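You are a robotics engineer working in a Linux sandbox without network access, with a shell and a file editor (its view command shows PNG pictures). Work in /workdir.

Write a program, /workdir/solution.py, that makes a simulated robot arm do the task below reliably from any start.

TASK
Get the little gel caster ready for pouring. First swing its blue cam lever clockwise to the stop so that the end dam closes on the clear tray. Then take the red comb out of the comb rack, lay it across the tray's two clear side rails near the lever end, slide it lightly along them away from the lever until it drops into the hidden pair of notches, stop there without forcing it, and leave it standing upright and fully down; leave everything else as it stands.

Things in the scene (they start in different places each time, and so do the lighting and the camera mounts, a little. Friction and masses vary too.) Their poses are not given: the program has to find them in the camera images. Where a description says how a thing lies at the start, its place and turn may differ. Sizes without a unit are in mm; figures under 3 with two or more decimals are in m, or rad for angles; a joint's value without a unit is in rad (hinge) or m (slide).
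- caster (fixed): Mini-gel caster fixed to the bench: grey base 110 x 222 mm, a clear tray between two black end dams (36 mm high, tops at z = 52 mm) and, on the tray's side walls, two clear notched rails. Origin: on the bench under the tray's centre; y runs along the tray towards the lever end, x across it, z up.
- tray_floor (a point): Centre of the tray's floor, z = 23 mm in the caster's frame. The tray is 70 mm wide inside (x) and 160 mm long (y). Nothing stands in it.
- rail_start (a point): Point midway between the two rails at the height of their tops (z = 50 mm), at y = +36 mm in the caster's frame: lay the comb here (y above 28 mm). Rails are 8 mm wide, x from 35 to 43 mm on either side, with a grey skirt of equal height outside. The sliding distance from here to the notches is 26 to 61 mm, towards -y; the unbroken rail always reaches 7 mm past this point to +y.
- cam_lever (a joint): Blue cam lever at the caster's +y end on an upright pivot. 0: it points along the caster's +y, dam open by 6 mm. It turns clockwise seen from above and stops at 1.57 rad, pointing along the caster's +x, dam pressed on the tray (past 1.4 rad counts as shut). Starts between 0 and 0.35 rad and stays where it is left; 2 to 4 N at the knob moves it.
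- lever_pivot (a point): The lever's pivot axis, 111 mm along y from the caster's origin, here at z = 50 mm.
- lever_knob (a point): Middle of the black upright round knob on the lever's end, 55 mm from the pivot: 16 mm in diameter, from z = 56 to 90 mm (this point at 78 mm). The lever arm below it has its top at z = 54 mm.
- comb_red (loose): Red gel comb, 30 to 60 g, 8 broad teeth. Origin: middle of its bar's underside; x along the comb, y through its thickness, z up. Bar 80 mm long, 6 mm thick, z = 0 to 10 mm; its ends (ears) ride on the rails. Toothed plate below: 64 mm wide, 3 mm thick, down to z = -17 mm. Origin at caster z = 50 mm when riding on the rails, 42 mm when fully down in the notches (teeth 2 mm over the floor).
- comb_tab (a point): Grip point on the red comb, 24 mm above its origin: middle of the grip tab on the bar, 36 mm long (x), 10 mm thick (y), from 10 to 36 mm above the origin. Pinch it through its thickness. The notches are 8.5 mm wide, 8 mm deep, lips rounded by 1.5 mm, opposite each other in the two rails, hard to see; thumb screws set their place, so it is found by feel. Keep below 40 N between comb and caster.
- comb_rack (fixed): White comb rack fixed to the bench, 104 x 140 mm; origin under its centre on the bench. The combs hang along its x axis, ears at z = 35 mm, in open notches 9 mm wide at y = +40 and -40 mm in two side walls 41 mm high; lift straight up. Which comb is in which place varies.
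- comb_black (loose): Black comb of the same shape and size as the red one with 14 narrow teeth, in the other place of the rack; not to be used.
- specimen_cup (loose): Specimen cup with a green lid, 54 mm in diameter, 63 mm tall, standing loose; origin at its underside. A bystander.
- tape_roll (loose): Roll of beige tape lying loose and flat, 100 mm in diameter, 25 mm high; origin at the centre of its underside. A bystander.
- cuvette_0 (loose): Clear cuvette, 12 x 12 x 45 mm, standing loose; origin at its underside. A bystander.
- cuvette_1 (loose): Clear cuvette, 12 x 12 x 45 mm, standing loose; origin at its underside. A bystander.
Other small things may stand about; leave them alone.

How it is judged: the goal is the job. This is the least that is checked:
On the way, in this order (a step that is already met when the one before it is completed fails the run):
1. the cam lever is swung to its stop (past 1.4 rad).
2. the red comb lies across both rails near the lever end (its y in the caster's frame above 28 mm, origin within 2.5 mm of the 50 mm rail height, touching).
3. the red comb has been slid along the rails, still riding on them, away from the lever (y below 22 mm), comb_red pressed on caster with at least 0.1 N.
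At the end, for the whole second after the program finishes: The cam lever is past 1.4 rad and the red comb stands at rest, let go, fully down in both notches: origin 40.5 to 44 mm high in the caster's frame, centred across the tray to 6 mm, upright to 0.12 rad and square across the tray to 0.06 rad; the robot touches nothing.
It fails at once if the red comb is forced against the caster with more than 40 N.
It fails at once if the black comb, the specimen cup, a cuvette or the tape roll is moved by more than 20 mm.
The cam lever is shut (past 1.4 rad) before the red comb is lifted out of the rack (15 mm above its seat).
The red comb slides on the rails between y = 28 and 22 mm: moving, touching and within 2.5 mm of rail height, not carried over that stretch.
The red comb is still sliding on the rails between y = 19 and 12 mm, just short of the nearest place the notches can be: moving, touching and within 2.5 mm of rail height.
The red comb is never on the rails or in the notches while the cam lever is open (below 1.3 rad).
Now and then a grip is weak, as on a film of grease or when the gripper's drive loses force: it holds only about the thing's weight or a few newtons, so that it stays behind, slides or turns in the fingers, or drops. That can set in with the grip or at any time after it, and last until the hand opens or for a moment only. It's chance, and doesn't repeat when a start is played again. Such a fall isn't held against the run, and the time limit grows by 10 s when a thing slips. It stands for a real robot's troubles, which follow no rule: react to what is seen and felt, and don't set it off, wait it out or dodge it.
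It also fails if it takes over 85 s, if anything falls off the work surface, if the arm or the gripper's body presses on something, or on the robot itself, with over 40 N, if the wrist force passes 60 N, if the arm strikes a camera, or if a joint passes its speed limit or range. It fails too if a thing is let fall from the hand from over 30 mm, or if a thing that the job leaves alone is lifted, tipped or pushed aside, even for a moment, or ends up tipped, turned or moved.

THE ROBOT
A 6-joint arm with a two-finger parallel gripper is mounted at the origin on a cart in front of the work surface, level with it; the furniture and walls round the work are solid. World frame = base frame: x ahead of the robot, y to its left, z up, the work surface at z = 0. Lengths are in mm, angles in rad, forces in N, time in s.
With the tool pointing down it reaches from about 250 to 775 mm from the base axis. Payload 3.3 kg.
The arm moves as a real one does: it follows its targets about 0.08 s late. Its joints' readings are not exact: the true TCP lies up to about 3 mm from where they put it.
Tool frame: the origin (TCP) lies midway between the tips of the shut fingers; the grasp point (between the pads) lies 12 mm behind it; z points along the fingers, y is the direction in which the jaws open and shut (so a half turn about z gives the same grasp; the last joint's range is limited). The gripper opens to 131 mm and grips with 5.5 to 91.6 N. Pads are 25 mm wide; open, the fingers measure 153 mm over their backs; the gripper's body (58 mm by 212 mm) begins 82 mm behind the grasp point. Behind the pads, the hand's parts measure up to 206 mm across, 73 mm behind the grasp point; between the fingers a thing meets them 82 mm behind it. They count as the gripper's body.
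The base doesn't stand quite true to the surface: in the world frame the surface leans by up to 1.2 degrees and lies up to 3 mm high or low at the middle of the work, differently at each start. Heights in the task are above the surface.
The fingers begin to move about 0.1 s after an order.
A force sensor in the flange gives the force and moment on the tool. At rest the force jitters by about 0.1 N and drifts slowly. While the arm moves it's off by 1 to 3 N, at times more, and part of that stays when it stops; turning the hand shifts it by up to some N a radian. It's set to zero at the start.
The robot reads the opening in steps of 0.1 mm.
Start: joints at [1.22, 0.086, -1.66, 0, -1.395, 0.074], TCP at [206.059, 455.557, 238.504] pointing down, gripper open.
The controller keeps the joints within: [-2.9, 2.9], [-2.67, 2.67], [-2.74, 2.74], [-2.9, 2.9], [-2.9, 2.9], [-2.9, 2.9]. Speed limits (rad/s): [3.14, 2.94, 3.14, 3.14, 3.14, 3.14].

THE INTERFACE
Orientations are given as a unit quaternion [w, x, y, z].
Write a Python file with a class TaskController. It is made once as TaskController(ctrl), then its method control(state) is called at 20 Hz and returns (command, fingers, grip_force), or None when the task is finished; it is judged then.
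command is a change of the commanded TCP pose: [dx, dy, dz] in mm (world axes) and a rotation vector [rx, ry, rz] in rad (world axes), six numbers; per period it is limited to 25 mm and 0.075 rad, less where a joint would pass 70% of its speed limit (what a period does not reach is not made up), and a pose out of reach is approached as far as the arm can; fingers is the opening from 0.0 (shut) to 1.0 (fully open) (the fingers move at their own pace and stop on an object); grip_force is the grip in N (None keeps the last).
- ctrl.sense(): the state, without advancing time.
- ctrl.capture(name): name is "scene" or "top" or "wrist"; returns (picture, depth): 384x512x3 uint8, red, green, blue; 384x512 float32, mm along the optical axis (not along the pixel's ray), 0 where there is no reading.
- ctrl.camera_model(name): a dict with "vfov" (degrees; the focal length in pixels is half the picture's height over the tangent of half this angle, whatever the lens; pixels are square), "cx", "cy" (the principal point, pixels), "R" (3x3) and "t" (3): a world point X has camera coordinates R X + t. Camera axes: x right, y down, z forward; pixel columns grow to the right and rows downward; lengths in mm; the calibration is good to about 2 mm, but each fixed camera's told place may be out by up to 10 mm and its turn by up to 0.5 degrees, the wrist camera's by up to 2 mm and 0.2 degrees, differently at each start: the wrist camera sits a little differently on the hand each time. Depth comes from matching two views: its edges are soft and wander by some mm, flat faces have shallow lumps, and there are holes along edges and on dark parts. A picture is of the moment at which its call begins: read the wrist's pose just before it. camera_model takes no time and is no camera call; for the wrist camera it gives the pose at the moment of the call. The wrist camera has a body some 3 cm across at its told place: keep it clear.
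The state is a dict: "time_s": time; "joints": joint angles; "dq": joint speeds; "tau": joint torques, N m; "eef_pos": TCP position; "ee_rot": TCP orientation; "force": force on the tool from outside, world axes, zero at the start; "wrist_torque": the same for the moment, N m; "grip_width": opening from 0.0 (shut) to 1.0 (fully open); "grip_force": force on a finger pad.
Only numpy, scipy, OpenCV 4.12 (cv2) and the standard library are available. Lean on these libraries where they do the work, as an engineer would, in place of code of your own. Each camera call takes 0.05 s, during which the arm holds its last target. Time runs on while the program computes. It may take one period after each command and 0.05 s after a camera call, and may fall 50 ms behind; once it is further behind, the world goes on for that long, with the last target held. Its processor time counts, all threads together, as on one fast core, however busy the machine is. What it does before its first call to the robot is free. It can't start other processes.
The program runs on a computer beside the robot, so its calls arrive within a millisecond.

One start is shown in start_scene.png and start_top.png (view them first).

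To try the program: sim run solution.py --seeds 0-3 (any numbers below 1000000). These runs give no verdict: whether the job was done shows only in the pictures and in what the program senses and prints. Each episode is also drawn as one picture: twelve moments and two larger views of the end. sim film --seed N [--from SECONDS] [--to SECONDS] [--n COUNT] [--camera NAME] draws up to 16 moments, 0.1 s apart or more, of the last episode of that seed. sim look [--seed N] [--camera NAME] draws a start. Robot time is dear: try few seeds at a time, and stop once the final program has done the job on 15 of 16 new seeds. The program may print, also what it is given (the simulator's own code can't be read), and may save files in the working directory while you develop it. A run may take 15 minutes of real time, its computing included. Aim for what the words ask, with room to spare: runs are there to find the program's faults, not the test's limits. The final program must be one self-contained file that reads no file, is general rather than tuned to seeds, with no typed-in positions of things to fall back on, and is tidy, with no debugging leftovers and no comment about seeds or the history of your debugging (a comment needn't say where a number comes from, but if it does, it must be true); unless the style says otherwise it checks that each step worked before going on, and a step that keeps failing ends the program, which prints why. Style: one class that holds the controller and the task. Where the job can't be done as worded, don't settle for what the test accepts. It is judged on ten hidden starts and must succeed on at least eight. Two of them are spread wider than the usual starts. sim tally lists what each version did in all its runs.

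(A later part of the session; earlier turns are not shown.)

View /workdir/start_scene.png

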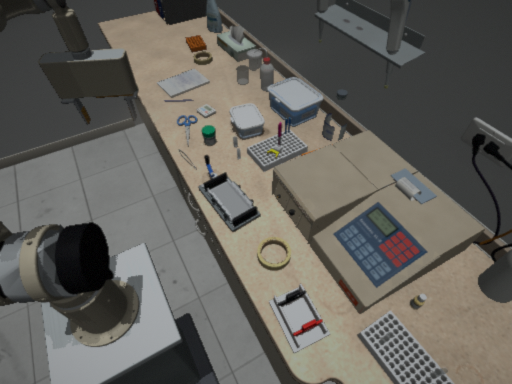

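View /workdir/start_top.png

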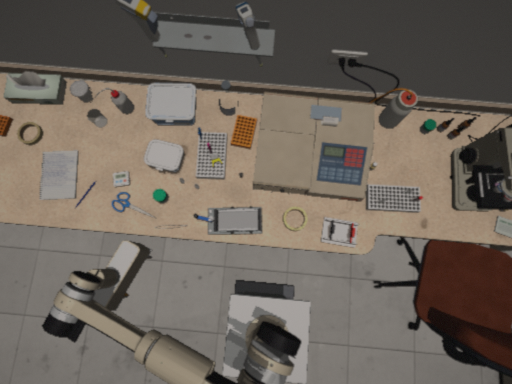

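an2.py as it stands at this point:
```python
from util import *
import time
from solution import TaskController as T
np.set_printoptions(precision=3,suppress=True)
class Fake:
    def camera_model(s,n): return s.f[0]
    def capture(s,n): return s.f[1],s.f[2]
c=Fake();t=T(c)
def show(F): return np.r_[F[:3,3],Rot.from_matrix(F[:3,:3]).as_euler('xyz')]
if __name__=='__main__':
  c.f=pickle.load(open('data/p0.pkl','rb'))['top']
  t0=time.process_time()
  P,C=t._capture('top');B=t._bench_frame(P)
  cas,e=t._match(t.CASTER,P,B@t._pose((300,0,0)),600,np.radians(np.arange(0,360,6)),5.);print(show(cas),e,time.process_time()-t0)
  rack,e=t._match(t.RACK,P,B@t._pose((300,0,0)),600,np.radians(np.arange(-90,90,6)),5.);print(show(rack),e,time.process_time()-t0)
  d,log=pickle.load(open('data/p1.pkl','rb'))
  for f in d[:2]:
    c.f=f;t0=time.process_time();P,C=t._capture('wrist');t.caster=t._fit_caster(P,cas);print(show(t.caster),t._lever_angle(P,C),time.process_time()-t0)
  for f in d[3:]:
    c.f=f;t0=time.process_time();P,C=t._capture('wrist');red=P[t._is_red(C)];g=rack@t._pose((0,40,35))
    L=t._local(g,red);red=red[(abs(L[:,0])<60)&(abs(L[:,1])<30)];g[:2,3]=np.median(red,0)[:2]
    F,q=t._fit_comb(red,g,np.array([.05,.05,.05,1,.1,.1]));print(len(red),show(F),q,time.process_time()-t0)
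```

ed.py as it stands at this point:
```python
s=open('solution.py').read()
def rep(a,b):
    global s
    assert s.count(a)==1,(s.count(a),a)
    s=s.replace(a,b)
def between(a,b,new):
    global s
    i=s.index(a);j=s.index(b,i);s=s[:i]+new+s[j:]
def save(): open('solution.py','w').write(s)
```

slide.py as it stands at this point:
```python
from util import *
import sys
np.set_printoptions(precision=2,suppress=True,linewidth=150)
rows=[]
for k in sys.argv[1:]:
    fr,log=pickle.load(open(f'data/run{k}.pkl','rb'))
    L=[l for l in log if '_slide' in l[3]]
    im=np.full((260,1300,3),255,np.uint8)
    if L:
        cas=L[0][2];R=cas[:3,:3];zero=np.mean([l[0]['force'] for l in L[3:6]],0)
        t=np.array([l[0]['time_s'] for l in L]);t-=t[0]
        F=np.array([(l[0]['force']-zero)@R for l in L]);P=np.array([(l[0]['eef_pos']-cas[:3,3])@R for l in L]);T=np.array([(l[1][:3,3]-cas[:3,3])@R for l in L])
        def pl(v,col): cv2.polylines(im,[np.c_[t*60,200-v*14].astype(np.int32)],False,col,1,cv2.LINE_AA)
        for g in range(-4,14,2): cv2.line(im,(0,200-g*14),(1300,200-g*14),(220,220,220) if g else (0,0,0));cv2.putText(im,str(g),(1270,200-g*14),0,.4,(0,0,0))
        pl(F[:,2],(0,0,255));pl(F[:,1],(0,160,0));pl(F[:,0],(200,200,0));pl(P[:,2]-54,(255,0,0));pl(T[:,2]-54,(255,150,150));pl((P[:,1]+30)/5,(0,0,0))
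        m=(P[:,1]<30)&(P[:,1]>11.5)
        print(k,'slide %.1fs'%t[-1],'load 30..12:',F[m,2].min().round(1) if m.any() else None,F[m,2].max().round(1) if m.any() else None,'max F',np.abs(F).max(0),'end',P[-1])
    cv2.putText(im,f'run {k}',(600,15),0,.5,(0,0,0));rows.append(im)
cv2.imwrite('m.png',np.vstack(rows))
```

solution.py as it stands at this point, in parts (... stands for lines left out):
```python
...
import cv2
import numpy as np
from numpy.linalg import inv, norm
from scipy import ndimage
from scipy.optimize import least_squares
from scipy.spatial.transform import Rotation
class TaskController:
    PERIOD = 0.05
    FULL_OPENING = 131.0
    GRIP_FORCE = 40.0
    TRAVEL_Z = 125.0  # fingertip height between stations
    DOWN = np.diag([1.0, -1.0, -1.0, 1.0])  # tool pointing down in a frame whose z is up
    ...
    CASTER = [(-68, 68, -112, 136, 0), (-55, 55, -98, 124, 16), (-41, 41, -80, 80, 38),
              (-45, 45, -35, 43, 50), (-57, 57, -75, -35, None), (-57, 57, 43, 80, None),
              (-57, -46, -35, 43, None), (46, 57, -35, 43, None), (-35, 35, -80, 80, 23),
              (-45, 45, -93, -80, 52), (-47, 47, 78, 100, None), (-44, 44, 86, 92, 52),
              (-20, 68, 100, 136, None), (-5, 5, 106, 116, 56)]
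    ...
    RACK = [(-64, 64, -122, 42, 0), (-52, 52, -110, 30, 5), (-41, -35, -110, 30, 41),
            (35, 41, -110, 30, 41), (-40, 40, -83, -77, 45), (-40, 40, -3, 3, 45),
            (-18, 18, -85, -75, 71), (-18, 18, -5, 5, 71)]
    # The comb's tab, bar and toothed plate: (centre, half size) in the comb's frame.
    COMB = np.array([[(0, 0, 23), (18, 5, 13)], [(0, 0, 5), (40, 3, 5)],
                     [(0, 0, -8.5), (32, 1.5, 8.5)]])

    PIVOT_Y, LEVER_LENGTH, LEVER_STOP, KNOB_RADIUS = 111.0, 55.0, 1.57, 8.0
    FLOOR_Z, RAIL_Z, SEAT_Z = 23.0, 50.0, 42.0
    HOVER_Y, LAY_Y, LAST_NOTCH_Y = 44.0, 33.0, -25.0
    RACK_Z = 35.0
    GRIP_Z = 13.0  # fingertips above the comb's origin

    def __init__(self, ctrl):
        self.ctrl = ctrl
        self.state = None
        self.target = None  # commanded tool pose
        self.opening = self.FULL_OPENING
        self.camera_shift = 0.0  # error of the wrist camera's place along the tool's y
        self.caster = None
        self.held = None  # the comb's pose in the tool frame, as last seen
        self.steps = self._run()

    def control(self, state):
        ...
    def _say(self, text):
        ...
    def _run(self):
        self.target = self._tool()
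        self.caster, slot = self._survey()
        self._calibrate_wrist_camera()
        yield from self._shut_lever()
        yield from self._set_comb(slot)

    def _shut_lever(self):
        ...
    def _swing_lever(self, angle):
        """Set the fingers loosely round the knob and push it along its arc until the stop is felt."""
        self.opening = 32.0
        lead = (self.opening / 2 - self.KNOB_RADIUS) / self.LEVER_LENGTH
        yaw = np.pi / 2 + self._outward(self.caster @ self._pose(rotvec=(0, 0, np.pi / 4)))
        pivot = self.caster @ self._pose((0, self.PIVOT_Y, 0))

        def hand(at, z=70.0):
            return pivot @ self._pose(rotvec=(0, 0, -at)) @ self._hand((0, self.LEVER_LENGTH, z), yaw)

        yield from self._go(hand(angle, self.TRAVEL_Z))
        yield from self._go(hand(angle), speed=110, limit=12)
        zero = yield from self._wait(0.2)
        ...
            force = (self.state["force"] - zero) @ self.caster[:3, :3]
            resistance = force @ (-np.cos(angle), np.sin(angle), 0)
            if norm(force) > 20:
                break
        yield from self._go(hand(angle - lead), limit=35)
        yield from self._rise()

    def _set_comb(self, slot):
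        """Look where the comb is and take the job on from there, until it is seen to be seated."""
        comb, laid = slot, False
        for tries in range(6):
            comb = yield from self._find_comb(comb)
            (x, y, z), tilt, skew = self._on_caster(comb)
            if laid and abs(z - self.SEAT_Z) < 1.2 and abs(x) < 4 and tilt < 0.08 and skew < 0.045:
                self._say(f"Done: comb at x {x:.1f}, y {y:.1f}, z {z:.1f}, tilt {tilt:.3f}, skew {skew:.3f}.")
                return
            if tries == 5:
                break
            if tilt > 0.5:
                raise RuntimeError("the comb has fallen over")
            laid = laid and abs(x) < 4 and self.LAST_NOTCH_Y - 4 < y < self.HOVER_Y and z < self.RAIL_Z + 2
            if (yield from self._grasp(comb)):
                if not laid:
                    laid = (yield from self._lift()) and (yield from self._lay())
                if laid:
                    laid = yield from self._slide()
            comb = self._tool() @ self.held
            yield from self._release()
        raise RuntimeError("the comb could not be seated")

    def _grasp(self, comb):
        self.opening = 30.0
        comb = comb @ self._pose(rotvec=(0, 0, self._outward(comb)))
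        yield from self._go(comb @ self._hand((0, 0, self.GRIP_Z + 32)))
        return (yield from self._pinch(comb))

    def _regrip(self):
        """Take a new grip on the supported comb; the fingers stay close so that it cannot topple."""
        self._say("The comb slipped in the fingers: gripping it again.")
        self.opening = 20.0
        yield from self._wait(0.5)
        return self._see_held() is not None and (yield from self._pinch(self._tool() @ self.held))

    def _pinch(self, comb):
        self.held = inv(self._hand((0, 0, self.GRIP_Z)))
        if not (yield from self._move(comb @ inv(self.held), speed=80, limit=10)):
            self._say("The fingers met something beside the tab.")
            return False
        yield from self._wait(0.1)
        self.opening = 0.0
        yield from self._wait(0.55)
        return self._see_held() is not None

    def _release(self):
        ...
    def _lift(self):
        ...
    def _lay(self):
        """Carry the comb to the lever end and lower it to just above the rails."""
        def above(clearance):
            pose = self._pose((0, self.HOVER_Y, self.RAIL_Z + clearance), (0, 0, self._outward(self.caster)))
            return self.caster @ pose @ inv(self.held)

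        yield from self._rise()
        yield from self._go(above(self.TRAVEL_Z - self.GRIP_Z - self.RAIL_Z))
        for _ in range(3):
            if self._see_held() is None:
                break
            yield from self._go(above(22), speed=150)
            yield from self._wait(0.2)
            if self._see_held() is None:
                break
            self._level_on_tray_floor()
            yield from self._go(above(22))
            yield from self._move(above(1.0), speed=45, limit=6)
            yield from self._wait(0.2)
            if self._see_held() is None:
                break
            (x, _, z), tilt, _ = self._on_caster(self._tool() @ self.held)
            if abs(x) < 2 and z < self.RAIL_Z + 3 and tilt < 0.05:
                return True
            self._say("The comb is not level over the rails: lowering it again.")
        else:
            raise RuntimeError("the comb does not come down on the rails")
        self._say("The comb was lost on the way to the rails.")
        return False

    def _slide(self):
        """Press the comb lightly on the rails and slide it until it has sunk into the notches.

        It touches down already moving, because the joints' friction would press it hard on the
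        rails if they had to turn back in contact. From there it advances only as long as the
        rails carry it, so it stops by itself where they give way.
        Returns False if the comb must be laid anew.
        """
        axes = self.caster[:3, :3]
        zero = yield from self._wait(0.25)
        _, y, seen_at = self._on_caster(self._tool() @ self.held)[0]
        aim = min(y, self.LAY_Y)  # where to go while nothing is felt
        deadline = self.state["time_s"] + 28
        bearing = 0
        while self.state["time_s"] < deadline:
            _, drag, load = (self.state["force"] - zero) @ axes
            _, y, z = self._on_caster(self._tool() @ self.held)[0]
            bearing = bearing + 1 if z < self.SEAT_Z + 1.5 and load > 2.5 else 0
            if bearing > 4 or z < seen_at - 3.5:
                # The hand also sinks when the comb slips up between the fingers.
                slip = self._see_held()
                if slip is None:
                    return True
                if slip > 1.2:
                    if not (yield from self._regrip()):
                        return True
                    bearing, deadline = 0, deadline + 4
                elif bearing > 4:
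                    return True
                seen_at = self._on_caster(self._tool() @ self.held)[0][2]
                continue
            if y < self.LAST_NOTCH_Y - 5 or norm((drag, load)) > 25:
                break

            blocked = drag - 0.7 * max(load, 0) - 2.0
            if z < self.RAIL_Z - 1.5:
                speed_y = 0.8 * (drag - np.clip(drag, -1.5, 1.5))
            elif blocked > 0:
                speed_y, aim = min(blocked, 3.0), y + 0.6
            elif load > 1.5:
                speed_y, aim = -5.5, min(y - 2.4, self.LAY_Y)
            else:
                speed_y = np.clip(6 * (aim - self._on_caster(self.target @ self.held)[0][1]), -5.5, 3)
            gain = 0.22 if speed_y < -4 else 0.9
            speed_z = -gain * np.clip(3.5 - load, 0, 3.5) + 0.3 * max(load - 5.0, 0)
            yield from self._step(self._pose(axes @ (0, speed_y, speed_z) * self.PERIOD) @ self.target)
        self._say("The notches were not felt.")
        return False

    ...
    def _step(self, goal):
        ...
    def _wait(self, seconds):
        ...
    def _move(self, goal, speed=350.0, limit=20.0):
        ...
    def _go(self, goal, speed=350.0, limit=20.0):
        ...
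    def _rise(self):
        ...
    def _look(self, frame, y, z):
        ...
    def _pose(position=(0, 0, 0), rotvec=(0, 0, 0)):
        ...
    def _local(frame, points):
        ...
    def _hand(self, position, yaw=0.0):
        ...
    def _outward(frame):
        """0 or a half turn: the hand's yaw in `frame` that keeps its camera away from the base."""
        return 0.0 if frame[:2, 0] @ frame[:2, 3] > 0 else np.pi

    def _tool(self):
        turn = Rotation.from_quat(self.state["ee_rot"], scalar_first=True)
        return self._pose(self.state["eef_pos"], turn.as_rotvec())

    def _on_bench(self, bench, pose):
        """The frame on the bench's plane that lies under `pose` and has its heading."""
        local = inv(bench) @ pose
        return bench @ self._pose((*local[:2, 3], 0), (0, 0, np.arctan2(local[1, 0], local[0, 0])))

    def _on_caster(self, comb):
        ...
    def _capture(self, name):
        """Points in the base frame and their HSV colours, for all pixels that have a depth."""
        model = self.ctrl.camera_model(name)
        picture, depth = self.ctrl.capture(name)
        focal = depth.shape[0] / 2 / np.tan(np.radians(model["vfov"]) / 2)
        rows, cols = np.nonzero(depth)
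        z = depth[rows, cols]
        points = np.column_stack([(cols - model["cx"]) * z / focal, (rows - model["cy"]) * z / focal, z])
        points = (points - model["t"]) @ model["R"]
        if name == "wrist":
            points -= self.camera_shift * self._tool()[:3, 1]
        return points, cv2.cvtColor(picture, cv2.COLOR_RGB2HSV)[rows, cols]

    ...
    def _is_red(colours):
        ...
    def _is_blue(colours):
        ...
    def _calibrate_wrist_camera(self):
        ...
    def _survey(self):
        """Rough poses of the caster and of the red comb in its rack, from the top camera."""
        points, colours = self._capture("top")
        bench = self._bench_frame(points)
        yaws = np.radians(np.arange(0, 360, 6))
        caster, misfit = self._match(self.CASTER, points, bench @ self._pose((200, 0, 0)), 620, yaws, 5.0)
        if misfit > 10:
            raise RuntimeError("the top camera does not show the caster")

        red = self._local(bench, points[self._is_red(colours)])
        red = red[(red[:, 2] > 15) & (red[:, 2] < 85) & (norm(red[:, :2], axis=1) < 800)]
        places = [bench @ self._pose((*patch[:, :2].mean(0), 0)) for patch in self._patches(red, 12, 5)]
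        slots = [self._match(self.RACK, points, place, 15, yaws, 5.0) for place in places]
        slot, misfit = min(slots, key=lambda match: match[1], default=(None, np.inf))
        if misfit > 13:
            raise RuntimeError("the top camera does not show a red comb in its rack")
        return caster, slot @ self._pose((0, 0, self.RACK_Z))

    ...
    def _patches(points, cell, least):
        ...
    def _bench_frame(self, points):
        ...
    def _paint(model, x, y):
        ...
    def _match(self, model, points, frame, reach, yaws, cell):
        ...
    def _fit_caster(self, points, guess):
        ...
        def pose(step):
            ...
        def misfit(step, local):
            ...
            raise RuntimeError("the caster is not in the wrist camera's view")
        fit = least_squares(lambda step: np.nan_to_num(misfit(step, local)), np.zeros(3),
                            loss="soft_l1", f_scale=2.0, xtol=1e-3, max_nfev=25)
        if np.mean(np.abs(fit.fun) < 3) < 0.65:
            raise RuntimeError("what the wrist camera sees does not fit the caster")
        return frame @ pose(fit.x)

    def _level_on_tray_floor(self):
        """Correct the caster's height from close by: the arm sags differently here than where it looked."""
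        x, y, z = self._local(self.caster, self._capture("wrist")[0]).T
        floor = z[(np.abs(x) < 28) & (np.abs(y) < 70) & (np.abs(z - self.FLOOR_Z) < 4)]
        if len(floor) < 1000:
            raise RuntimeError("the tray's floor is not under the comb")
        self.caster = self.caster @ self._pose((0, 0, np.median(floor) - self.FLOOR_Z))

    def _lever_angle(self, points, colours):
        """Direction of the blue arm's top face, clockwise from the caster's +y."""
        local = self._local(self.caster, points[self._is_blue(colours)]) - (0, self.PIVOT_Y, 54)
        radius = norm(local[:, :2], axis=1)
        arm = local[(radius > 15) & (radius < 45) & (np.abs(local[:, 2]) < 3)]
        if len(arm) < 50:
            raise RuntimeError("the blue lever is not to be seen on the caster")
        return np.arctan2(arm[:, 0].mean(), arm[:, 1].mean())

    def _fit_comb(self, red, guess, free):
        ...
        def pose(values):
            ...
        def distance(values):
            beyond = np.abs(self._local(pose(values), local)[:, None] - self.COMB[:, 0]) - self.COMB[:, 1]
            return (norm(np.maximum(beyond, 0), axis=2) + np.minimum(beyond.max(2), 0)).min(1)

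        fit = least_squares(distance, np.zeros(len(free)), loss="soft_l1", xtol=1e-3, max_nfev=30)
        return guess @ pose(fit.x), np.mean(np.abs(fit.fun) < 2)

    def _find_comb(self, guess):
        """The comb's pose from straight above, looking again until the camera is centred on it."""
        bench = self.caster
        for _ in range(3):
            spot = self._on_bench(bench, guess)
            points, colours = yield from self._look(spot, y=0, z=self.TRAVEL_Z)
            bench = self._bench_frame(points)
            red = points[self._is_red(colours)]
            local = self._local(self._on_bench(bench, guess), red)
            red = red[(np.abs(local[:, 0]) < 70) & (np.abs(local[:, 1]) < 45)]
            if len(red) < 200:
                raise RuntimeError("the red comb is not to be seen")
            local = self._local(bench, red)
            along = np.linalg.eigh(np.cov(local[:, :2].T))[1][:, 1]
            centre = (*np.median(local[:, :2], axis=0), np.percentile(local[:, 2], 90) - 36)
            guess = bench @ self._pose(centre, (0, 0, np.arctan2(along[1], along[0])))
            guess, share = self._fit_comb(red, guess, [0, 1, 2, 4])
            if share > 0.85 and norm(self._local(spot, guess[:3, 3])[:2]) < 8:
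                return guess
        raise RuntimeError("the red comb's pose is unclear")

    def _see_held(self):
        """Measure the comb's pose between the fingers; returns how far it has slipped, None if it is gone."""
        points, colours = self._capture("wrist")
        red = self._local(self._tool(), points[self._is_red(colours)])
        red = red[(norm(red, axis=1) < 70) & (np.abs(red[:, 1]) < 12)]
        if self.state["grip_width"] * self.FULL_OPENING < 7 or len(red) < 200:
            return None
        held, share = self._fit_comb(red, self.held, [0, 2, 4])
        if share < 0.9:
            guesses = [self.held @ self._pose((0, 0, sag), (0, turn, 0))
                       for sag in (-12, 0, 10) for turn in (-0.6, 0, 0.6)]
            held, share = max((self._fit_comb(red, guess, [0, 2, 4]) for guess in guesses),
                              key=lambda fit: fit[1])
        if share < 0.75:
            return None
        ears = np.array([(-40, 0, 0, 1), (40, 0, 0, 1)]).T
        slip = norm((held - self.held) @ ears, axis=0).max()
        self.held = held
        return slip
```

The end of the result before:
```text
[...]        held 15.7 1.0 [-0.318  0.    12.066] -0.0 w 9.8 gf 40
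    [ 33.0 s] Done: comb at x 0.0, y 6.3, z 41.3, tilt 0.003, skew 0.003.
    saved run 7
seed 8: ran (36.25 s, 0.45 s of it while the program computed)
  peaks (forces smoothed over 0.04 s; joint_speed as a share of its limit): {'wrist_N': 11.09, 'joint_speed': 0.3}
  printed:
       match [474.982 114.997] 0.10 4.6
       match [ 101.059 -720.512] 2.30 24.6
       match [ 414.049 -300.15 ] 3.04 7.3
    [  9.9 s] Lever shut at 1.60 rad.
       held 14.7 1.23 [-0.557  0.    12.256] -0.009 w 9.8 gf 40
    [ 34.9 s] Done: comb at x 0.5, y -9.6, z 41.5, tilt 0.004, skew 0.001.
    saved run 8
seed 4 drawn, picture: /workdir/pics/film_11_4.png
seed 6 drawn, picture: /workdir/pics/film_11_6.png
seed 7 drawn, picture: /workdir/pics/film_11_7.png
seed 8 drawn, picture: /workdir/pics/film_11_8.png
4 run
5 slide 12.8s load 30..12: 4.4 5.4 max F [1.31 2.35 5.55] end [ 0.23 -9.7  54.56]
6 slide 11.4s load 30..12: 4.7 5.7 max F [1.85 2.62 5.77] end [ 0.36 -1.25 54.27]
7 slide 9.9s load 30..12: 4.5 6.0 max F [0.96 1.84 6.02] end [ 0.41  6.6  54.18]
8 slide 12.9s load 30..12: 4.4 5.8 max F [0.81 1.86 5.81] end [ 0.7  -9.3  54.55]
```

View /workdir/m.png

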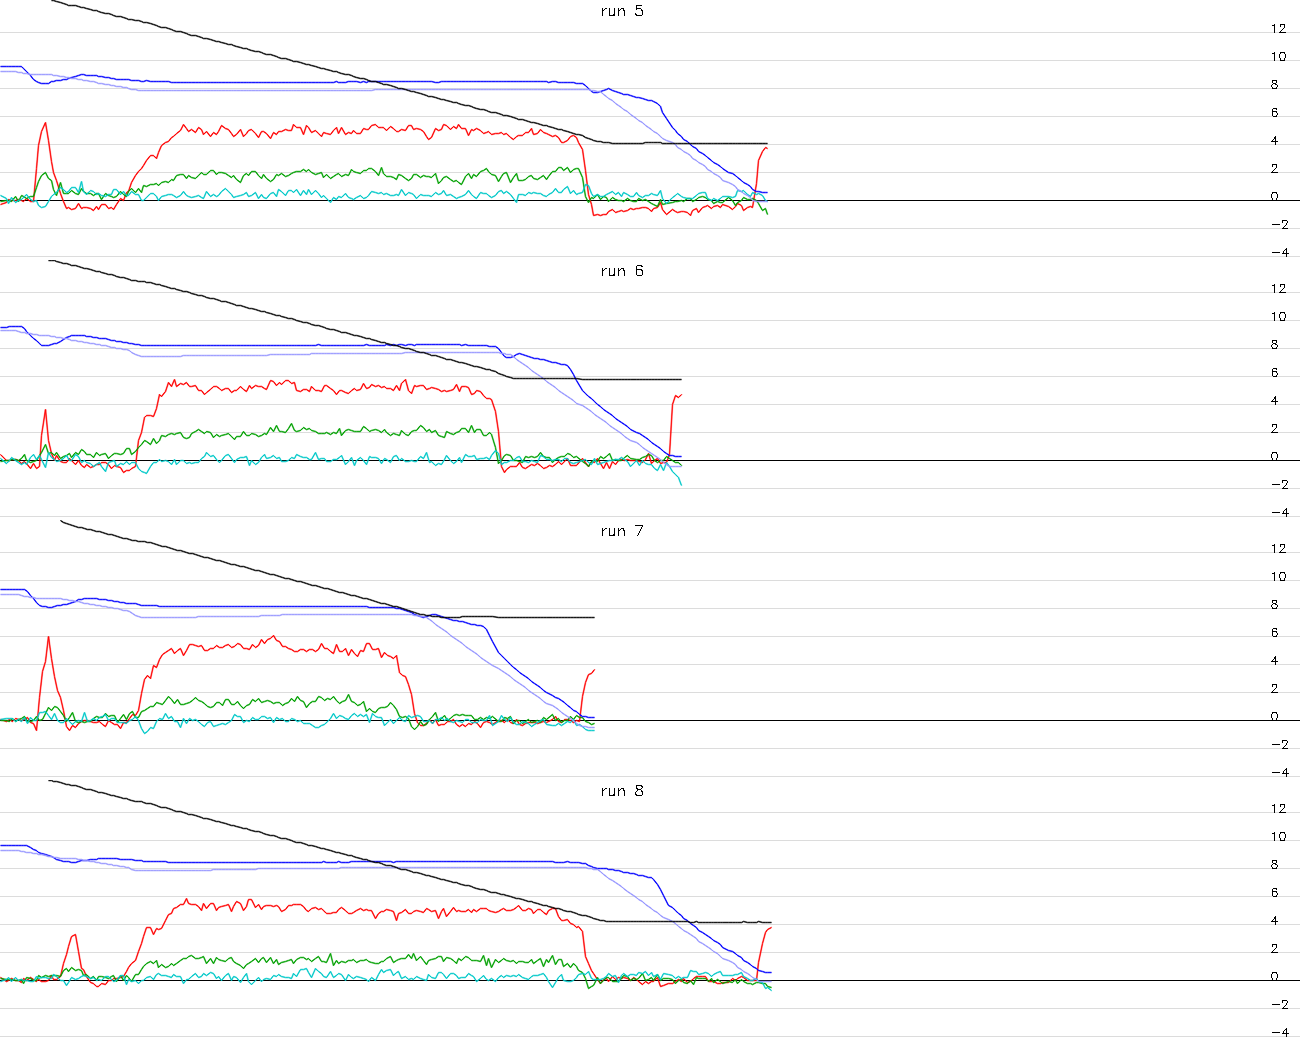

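```bash
cd /workdir; cat > an6.py <<'E'
from an2 import *
import sys
from scipy.spatial import cKDTree
d,log=pickle.load(open('data/p1.pkl','rb'))
c.f=d[3];t.state=d[3][3];P,C=t._capture('wrist')
for y in range(-260,40,25):
    k=(abs(P[:,1]-y)<5)&(P[:,0]>520)
    print(y,[ (h,int(np.percentile(P[k&(P[:,2]>h)&(P[:,2]<200),0],2))) for h in (30,70,100,120,135,145) if (k&(P[:,2]>h)&(P[:,2]<200)).sum()>10])
r=t._is_red(C);print('label',np.percentile(C[r&(P[:,0]>540)],[10,50,90],axis=0) if (r&(P[:,0]>540)).any() else None,(r&(P[:,0]>540)).sum());print('comb',np.percentile(C[r&(P[:,0]<540)],[2,10,50,90],axis=0))
for k in (0,2,3,4,5,6,7,8):
    fr,log=pickle.load(open(f'data/run{k}.pkl','rb'))
    c.f=fr[0];P,C=t._capture('top');P[:,2]=t._local(t._bench_frame(P),P)[:,2];P=P[(P[:,2]>85)&(P[:,0]>470)&(P[:,0]<800)]
    best=(1e9,)
    for l in log[::4]:
        t.state=l[0];L=t._local(t._tool(),P);b=abs(L-(0,0,-125))-(29,106,40);dd=np.linalg.norm(np.maximum(b,0),axis=1).min();best=min(best,(dd,l[3][1:3],l[0]['eef_pos'].round().tolist()))
    print(k,best)
E
python3 an6.py
```

```text
-260 [(30, 560), (70, 565)]
-235 [(30, 562), (70, 567)]
-210 [(30, 564), (70, 568)]
-185 [(30, 522), (70, 569)]
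-160 [(30, 566), (70, 569)]
-135 [(30, 567), (70, 571)]
-110 [(30, 566), (70, 567), (100, 567), (120, 567), (135, 567), (145, 567)]
-85 [(30, 566), (70, 566), (100, 566), (120, 566), (135, 566)]
-60 [(30, 572), (70, 577)]
-35 [(30, 568)]
-10 [(30, 573)]
15 []
label [[  6. 160.  72.]
 [  6. 164.  73.]
 [  6. 170.  75.]] 97
comb [[  1.  154.   69. ]
 [  1.  173.3  99. ]
 [  1.  195.5 187. ]
 [  3.  205.  192. ]]
0 (np.float64(8.264749374697733), ['_go', '_move'], [481.0, -181.0, 48.0])
2 (np.float64(65.2813103601617), ['_shut_lever', '_swing_lever'], [519.0, 269.0, 69.0])
3 (np.float64(0.0), ['_shut_lever', '_swing_lever'], [503.0, 181.0, 67.0])
4 (np.float64(79.05408667657647), ['_set_comb', '_lift'], [462.0, -143.0, 42.0])
5 (np.float64(63.44642847432118), ['_set_comb', '_slide'], [451.0, 232.0, 63.0])
6 (np.float64(97.84555181507562), ['_set_comb', '_grasp'], [427.0, -299.0, 50.0])
7 (np.float64(63.231863799394894), ['_set_comb', '_slide'], [494.0, 224.0, 63.0])
8 (np.float64(33.06969042204341), ['_shut_lever', '_swing_lever'], [520.0, 229.0, 69.0])
```

```bash
cd /workdir; python3 - <<'E'
from ed import *
rep("    GRIP_Z = 13.0  # fingertips above the comb's origin\n","    TAB_Z, PAD_DEPTH = 25.0, 12.0  # the pads' centre: above the comb's origin, behind the fingertips\n    BODY = np.array([(0, 0, -125), (29, 106, 40)])  # the hand's body: centre, half size\n")
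rep("        self.held = None  # the comb's pose in the tool frame, as last seen\n","        self.tall = None  # points on things that stand high enough to meet the hand's body\n        self.grip = None  # intended pose of the tool in the comb's frame\n        self.held = None  # the comb's pose in the tool frame, as last seen\n")
rep('''        self.caster, slot = self._survey()
        self._calibrate_wrist_camera()
        yield from self._shut_lever()
        yield from self._set_comb(slot)
''','''        rough_caster, slot, tall = self._survey()
        self.caster = rough_caster
        self._calibrate_wrist_camera()
        yield from self._shut_lever()
        top_camera_error = self._pose(self.caster[:3, 3] - rough_caster[:3, 3])
        self.tall = tall + top_camera_error[:3, 3]
        yield from self._set_comb(top_camera_error @ slot)
''')
rep("def hand(at, z=70.0)","def hand(at, z=73.0)")
between("    def _set_comb","    def _regrip",'''    def _set_comb(self, comb):
        """Look where the comb is and take the job on from there, until it is seen to be seated."""
        laid = False
        for tries_left in reversed(range(6)):
            comb = yield from self._find_comb(comb)
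            (x, y, z), tilt, skew = self._on_caster(comb)
            laid = (laid and abs(x) < 4 and self.LAST_NOTCH_Y - 4 < y < self.HOVER_Y + 2
                    and z < self.RAIL_Z + 2 and tilt < 0.08 and skew < 0.045)
            if laid and abs(z - self.SEAT_Z) < 1.2:
                self._say(f"Done: comb at x {x:.1f}, y {y:.1f}, z {z:.1f}, tilt {tilt:.3f}, skew {skew:.3f}.")
                return
            if tilt > 0.5:
                raise RuntimeError("the comb has fallen over and its tab cannot be pinched from above")
            if not tries_left:
                raise RuntimeError("the comb could not be seated")
            if (yield from self._grasp(comb)):
                laid = laid or ((yield from self._lift()) and (yield from self._lay()))
                laid = laid and (yield from self._slide())
            comb = self._tool() @ self.held
            yield from self._release()

    def _grasp(self, comb):
        comb = comb @ self._pose(rotvec=(0, 0, self._outward(comb)))
        self.grip = self._choose_grip([comb, self._across_rails(self.HOVER_Y, self.RAIL_Z),
                                       self._across_rails(self.LAST_NOTCH_Y, self.SEAT_Z)])
        self.opening = 30.0
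        yield from self._go(comb @ self._pose((0, 0, 36)) @ self.grip)
        return (yield from self._pinch(comb))

    def _choose_grip(self, places):
        """Upright, or leaning towards the base if the hand's body needs that to clear tall things."""
        def crowding(grip):
            beyond = [np.abs(self._local(place @ grip, self.tall) - self.BODY[0]) - self.BODY[1]
                      for place in places]
            return max(np.sum(np.max(beyond, axis=2) < 12), 4)  # a few points are only noise

        return min((self._pose((0, 0, self.TAB_Z), (0, -lean, 0)) @ self._hand((0, 0, -self.PAD_DEPTH))
                    for lean in (0, 0.15, 0.3, 0.45)), key=crowding)

''')
rep("self.held = inv(self._hand((0, 0, self.GRIP_Z)))","self.held = inv(self.grip)")
rep("self._move(comb @ inv(self.held), speed=80","self._move(comb @ self.grip, speed=80")
rep('''            pose = self._pose((0, self.HOVER_Y, self.RAIL_Z + clearance), (0, 0, self._outward(self.caster)))
            return self.caster @ pose @ inv(self.held)
''','''            return self._across_rails(self.HOVER_Y, self.RAIL_Z + clearance) @ inv(self.held)
''')
rep("above(self.TRAVEL_Z - self.GRIP_Z - self.RAIL_Z)","above(60)")
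rep("            self._level_on_tray_floor()\n","            self._level_on_tray_floor(self._capture(\"wrist\")[0])\n")
rep("above(1.0)","above(1.2)")
rep("HOVER_Y, LAY_Y, LAST_NOTCH_Y = 44.0, 33.0","HOVER_Y, LAY_Y, LAST_NOTCH_Y = 43.0, 33.0")
between("        bearing = 0\n","        self._say(\"The notches",'''        stalled = 0  # periods for which the comb has borne load below the rails' tops
        while self.state["time_s"] < deadline and stalled < 50:
            _, drag, load = (self.state["force"] - zero) @ axes
            _, y, z = self._on_caster(self._tool() @ self.held)[0]
            sunk = z < self.RAIL_Z - 1.5
            stalled = stalled + 1 if sunk and load > 2.5 else 0
            if stalled % 10 == 5 or z < seen_at - 3.5:
                # The hand also sinks when the comb slips up between the fingers.
                slip = self._see_held()
                if slip is None or (slip > 1.2 and not (yield from self._regrip())):
                    return True
                _, y, seen_at = self._on_caster(self._tool() @ self.held)[0]
                if slip > 1.2:
                    aim, stalled, deadline = min(y, self.LAY_Y), 0, deadline + 4
                elif stalled >= 5 and seen_at < self.SEAT_Z + 1.5:
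                    return True
                continue
            if y < self.LAST_NOTCH_Y - 5 or norm((drag, load)) > 25:
                break

            blocked = drag - 0.7 * max(load, 0) - 2.0
            if sunk:
                speed_y = 0.8 * (drag - np.clip(drag, -1.5, 1.5))
            elif blocked > 0:
                speed_y, aim = min(blocked, 3.0), y + 0.6
            elif load > 1.5:
                speed_y = -5.5 * np.clip((10 - load) / 3, 0, 1)
                aim = min(y - self.LIP_TO_NOTCH, self.LAY_Y)
            else:
                speed_y = np.clip(6 * (aim - self._on_caster(self.target @ self.held)[0][1]), -5.5, 3)
            gain = 0.33 if speed_y < -4 else 0.9
            speed_z = -gain * np.clip(3.5 - load, 0, 3.5) + 0.3 * max(load - 5.0, 0)
            yield from self._step(self._pose(axes @ (0, speed_y, speed_z) * self.PERIOD) @ self.target)
''')
rep("    RACK_Z = 35.0\n","    LIP_TO_NOTCH = 2.4  # from where the rails stop carrying the comb to the notch's middle\n    RACK_Z = 35.0\n")
rep("    def _on_bench",'''    def _across_rails(self, y, z):
        return self.caster @ self._pose((0, y, z), (0, 0, self._outward(self.caster)))

    def _on_bench''')
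rep("        model = self.ctrl.camera_model(name)\n","        self.state = self.ctrl.sense()\n        model = self.ctrl.camera_model(name)\n")
rep('''"""Rough poses of the caster and of the red comb in its rack, from the top camera."""''','''"""From the top camera: rough poses of the caster and the red comb, and points on tall things."""''')
rep("        return caster, slot @ self._pose((0, 0, self.RACK_Z))\n","        heights = self._local(bench, points)[:, 2]\n        return caster, slot @ self._pose((0, 0, self.RACK_Z)), points[(heights > 100) & (heights < 220)]\n")
between("    def _level_on_tray_floor","    def _lever_angle",'''    def _level_on_tray_floor(self, points):
        """Take the caster's height afresh if its tray is in view: the arm's error changes with its pose."""
        x, y, z = self._local(self.caster, points).T
        floor = z[(np.abs(x) < 28) & (np.abs(y) < 70) & (np.abs(z - self.FLOOR_Z) < 4)]
        if len(floor) > 5000:
            self.caster = self.caster @ self._pose((0, 0, np.median(floor) - self.FLOOR_Z))

''')
between("    def _find_comb","    def _see_held",'''    def _find_comb(self, guess):
        """The comb's pose from straight above, looking again until the camera is centred on it."""
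        spot = self._on_bench(self.caster, guess)
        for _ in range(3):
            points, colours = yield from self._look(spot, y=0, z=self.TRAVEL_Z)
            self._level_on_tray_floor(points)
            spot = self._on_bench(self._bench_frame(points), spot)
            red = self._local(spot, points[self._is_red(colours)])
            patches = self._patches(red[(norm(red[:, :2], axis=1) < 90) & (red[:, 2] < 100)], 4, 300)
            if not patches:
                raise RuntimeError("the red comb is not where it was last seen")
            comb, share = self._fit_loose_comb(min(patches, key=lambda patch: norm(patch[:, :2].mean(0))))
            if share > 0.85 and (norm(comb[:2, 3]) < 10 or comb[2, 2] < 0.5):
                return spot @ comb
            spot = spot @ self._pose((*comb[:2, 3], 0))
        raise RuntimeError("the red comb's pose is unclear")

    def _fit_loose_comb(self, red):
        """Like _fit_comb, starting from the principal axes of the red points."""
        centre = red.mean(0)
        normal, up, _ = np.linalg.eigh(np.cov(red.T))[1].T
        fits = []
        for z_axis in (up, -up):
            guess = np.eye(4)
            guess[:3, :3] = np.column_stack([np.cross(normal, z_axis), normal, z_axis])
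            guess[:3, 3] = centre + z_axis * (np.percentile((red - centre) @ z_axis, 90) - 36)
            fits.append(self._fit_comb(red, guess, [0, 1, 2, 4]))
        return max(fits, key=lambda fit: fit[1])

''')
rep("            if share > 0.85 and (norm","            if share > 0.85 and (norm")
save()
E
cat > an7.py <<'E'
from an2 import *
for k in (0,2,3,4,5,6,7,8):
    fr,log=pickle.load(open(f'data/run{k}.pkl','rb'))
    cas=log[-1][2];t.caster=cas
    c.sense=lambda:c.f[3]
    c.f=fr[0];rc,slot,tall=t._survey();t.tall=tall+cas[:3,3]-rc[:3,3]
    for f in fr[2:]:
        if f[3]['grip_width']<.9: continue
        c.f=f;P,C=t._capture('wrist');B=t._bench_frame(P);red=t._local(B,P[t._is_red(C)]);ps=t._patches(red[red[:,2]<100],4,300)
        if not ps: continue
        t0=time.process_time();comb,q=t._fit_loose_comb(ps[0]);comb=B@comb;comb=comb@t._pose(rotvec=(0,0,t._outward(comb)))
        g=t._choose_grip([comb,t._across_rails(43,50),t._across_rails(-25,42)])
        print(k,[len(p) for p in ps],show(np.linalg.inv(cas)@comb),round(q,2),'lean %.2f'%np.arcsin(g[0,2]),np.percentile(C[t._is_red(C)][:,1:],5,axis=0),round(time.process_time()-t0,2))
E
OMP_NUM_THREADS=1 python3 an7.py
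```

```text
0 [1216] [ -19.529 -386.594   36.84     0.001   -0.002   -0.638] 0.99 lean 0.15 [161. 124.] 0.05
0 [1618] [ -19.371 -386.321   36.91     0.004   -0.003   -0.638] 0.98 lean 0.15 [166. 127.] 0.04
0 [1473] [ 0.645 -9.054 42.134 -0.004 -0.     0.005] 0.99 lean 0.00 [170.6 162.6] 0.06
2 [1240, 593] [  93.921 -400.458   36.303   -0.012   -0.004    0.377] 0.98 lean 0.00 [177.  39.] 0.04
2 [1256, 671] [  94.633 -400.252   36.202   -0.014   -0.007    0.379] 0.99 lean 0.00 [177.  38.] 0.05
2 [1335] [ 0.401  0.73  41.908 -0.007 -0.    -0.002] 0.99 lean 0.00 [161.  88.] 0.04
3 [3395, 1298] [ -57.483 -844.399 -286.821   -1.662    0.02     0.094] 0.25 lean 0.00 [171.  71.] 0.04
3 [1275] [  0.31  -11.104  42.179  -0.002  -0.001   0.004] 1.0 lean 0.00 [187. 139.] 0.06
4 [1321, 877] [  17.34  -330.009   37.09     0.01    -0.002    0.174] 0.98 lean 0.00 [181.  82.] 0.05
4 [1241, 863] [  17.077 -330.675   36.908   -0.01    -0.009    0.175] 0.99 lean 0.00 [182.  83.] 0.04
4 [1285] [ 0.132 -7.941 42.03   0.007  0.003  0.002] 0.99 lean 0.00 [192.  82.] 0.05
5 [4226, 1283] [  -9.408 -963.118 -291.588   -1.592   -0.013   -0.007] 0.18 lean 0.00 [161.  57.] 0.07
5 [1287] [ 0.426 -9.583 41.344  0.004  0.004  0.004] 0.98 lean 0.00 [190. 125.] 0.04
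6 [1232] [  21.938 -507.45    36.856   -0.002   -0.002   -0.299] 0.98 lean 0.00 [200.  97.] 0.06
6 [1204] [  22.286 -507.101   36.674    0.013   -0.006   -0.296] 0.98 lean 0.00 [200.  86.] 0.04
6 [1322] [ 0.217 -2.219 41.459 -0.002  0.001  0.001] 0.99 lean 0.00 [178.05 115.  ] 0.05
7 [1182] [  12.323 -426.642   35.387    0.005    0.002    0.112] 0.98 lean 0.00 [200.  87.] 0.07
7 [1260] [  12.497 -426.725   35.365   -0.002   -0.003    0.113] 1.0 lean 0.00 [183.  92.] 0.04
7 [1273] [ 0.011  6.97  41.298  0.013 -0.003  0.003] 1.0 lean 0.00 [194. 116.] 0.08
8 [1415, 1300] [-390.939 -805.74  -294.471    1.288    0.048   -0.104] 0.35 lean 0.00 [173.  34.] 0.06
8 [1529, 1227] [-376.248 -815.632 -293.591   -1.766    0.019   -0.273] 0.37 lean 0.00 [173.  34.] 0.06
8 [1288] [ 0.472 -9.265 41.499 -0.007 -0.004  0.001] 0.99 lean 0.00 [191. 115.] 0.04
```

```bash
cd /workdir; python3 - <<'E'
from ed import *
rep('''            patches = self._patches(red[(norm(red[:, :2], axis=1) < 90) & (red[:, 2] < 100)], 4, 300)
''','''            near = (norm(red[:, :2], axis=1) < 90) & (red[:, 2] > -5) & (red[:, 2] < 100)
            patches = self._patches(red[near], 4, 300)
''')
save()
E
cat > inject.py <<'E'

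_Dev = TaskController
class TaskController(_Dev):
    weak = False; done = (); n_pinch = 0
    def _choose_grip(s, places):
        if LEAN: return s._pose((0, 0, s.TAB_Z), (0, -LEAN, 0)) @ s._hand((0, 0, -s.PAD_DEPTH))
        return super()._choose_grip(places)
    def _pinch(s, comb):
        s.n_pinch += 1
        if 'skew' in FAULTS and s.n_pinch == 1: comb = comb @ s._pose((5, 0, 25+7), (0, 0.35, 0)) @ s._pose((0, 0, -25))
        return (yield from super()._pinch(comb))
    def control(s, st):
        out = super().control(st)
        if out is None: return None
        names = s.log[-1][3]
        if s.held is not None:
            x, y, z = s._on_caster(s._tool() @ s.held)[0]
            cond = {'grip': '_lift' in names, 'slide': '_slide' in names and y < 24, 'notch': '_slide' in names and y<15 and z < 45.5,
                    'hover': '_lay' in names and y > 40 and z < 73, 'lift': '_lift' in names and z > 50, 'carry': '_lay' in names and y > -250}
            for k in FAULTS:
                if cond.get(k) and k not in s.done and not s.weak and out[1] == 0:
                    s.done += (k,); s.weak = True; print('   INJECT', k, st['time_s'])
        if out[1] > 0: s.weak = False
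        return (out[0], 10.5 / 131, out[2]) if s.weak else out
E
mk(){ (cat solution.py devtail.py; echo "LEAN=$2; FAULTS=$3"; cat inject.py) > $1; }
mk injA.py 0.45 "('grip','slide','notch')"; mk injB.py 0 "('skew','hover')"; mk injC.py 0 "('lift',)"
sim run injA.py --seeds 9; sim run injB.py --seeds 10; sim run injC.py --seeds 11; python3 slide.py 9 10 11
```

View /workdir/m.png

```text
seed 9: ran (59.02 s, 1.02 s of it while the program computed)
  peaks (forces smoothed over 0.04 s; joint_speed as a share of its limit): {'wrist_N': 48.01, 'joint_speed': 0.46}
  printed:
       match [474.965  84.975] 0.10 4.9
       match [ 108.744 -714.31 ] 2.41 25.7
       match [ 499.757 -254.971] -0.42 7.0
    [ 10.3 s] Lever shut at 1.55 rad.
       held 14.3 0.75 [-11.06    0.      9.986] -0.456 w 9.8 gf 40
       INJECT grip 14.275
       held 14.6 6.01 [-11.714   0.     15.794] -0.461 w 10.4 gf 0
    [ 14.8 s] The comb slipped in the fingers: gripping it again.
       held 15.3 1.12 [-11.815   0.     16.788] -0.457 w 20.0 gf 0
       held 16.2 1.06 [-9.968  0.    10.589] -0.458 w 9.8 gf 28
       held 17.2 1.8 [-8.443  0.    11.297] -0.46 w 9.8 gf 28
    [ 18.4 s] The comb slipped in the fingers: gripping it again.
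       held 18.9 1.13 [-9.474  0.    11.049] -0.466 w 20.0 gf 0
       held 20.7 2.5 [-8.843  0.    11.162] -0.452 w 9.8 gf 40
    [ 21.9 s] The comb slipped in the fingers: gripping it again.
       held 22.4 0.82 [-9.596  0.    11.184] -0.456 w 20.0 gf 0
       held 27.4 1.57 [-9.503  0.    10.582] -0.46 w 9.9 gf 4
       held 27.7 5.56 [-11.967   0.     15.38 ] -0.464 w 9.9 gf 4
    [ 27.9 s] The comb slipped in the fingers: gripping it again.
       held 28.4 1.12 [-12.139   0.     16.418] -0.466 w 20.0 gf 0
       held 29.3 0.8 [-11.625   0.     10.25 ] -0.451 w 10.1 gf 2
       held 29.6 20.81 [ 0.384  0.    -6.594] -0.454 w 10.1 gf 2
    [ 30.5 s] The comb slipped in the fingers: gripping it again.
       held 31.0 7.7 [-2.861  0.     0.013] -0.445 w 20.0 gf 0
       held 32.1 2.19 [-10.083   0.     11.962] -0.469 w 9.8 gf 40
       INJECT slide 40.8083
       held 42.4 3.64 [-9.136  0.     9.178] -0.476 w 10.4 gf 0
    [ 42.4 s] The comb slipped in the fingers: gripping it again.
       held 43.8 2.09 [-12.548   0.      9.434] -0.461 w 9.8 gf 40
       held 49.7 1.8 [-10.96    0.     10.279] -0.459 w 9.8 gf 40
    [ 49.7 s] The comb slipped in the fingers: gripping it again.
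       held 50.3 4.4 [-13.558   0.     13.395] -0.45 w 20.0 gf 0
       INJECT notch 50.5583
       held 51.1 0.78 [-11.357   0.      9.971] -0.453 w 10.4 gf 0
       held 52.9 3.68 [-9.458  0.     6.987] -0.457 w 10.4 gf 0
    [ 52.9 s] The comb slipped in the fingers: gripping it again.
       held 53.4 2.33 [-7.314  0.     7.783] -0.45 w 20.0 gf 0
       held 54.3 1.91 [-11.646   0.      8.883] -0.454 w 9.8 gf 40
       held 55.5 1.19 [-12.651   0.      8.318] -0.46 w 9.8 gf 40
    [ 57.6 s] Done: comb at x -0.0, y 9.4, z 42.2, tilt 0.003, skew 0.006.
    saved run 9
seed 9 drawn, picture: /workdir/pics/film_12_9.png
1 run
seed 10: ran (38.46 s, 0.61 s of it while the program computed)
  peaks (forces smoothed over 0.04 s; joint_speed as a share of its limit): {'wrist_N': 12.17, 'joint_speed': 0.5}
  printed:
       match [449.976 200.024] -0.21 5.0
       match [  96.576 -717.653] 2.41 26.1
       match [ 441.036 -117.248] 0.63 6.5
    [ 10.4 s] Lever shut at 1.57 rad.
       held 14.4 21.49 [ 2.255  0.    20.855] 0.335 w 9.8 gf 40
       INJECT hover 17.9583
       held 18.1 5.3 [ 4.356  0.    24.345] 0.38 w 10.3 gf 0
       held 19.3 1.39 [ 4.9    0.    25.487] 0.377 w 10.4 gf 0
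       held 31.8 3.9 [ 5.95   0.    29.223] 0.376 w 10.4 gf 0
    [ 31.8 s] The comb slipped in the fingers: gripping it again.
       held 32.4 1.07 [ 6.144  0.    28.208] 0.377 w 20.0 gf 0
       held 33.6 1.65 [ 1.611  0.    13.296] 0.002 w 9.8 gf 40
    [ 37.1 s] Done: comb at x 3.5, y -18.4, z 41.9, tilt 0.006, skew 0.003.
    saved run 10
seed 10 drawn, picture: /workdir/pics/film_13_10.png
1 run
seed 11: ran (39.96 s, 0.66 s of it while the program computed)
  peaks (forces smoothed over 0.04 s; joint_speed as a share of its limit): {'wrist_N': 10.82, 'joint_speed': 0.35}
  printed:
       match [490.    209.999] -0.21 4.9
       match [  92.958 -719.339] 2.41 24.4
       match [ 418.046 -244.869] -3.04 8.3
    [ 10.3 s] Lever shut at 1.57 rad.
       held 15.6 1.2 [-0.93   0.    12.421] -0.005 w 9.8 gf 40
       INJECT lift 16.2833
       held 16.6 23.3 [ 0.809  0.    34.469] -0.033 w 10.4 gf 0
    [ 17.4 s] The comb slipped in the fingers: gripping it again.
       held 17.9 None [ 0.809  0.    34.469] -0.033 w 20.0 gf 1
       held 21.9 1.2 [-0.843  0.    12.322] -0.004 w 9.8 gf 40
    [ 38.6 s] Done: comb at x 0.2, y 9.2, z 41.9, tilt 0.003, skew 0.000.
    saved run 11
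seed 11 drawn, picture: /workdir/pics/film_14_11.png
1 run
9 slide 18.6s load 30..12: -1.3 12.4 max F [ 2.59  4.62 12.41] end [ 7.48  8.51 55.81]
10 slide 15.7s load 30..12: 4.5 5.4 max F [ 3.55  8.32 11.23] end [  1.81 -18.27  54.17]
11 slide 9.1s load 30..12: 1.3 5.6 max F [1.43 1.45 5.8 ] end [ 0.83  9.86 54.38]
```

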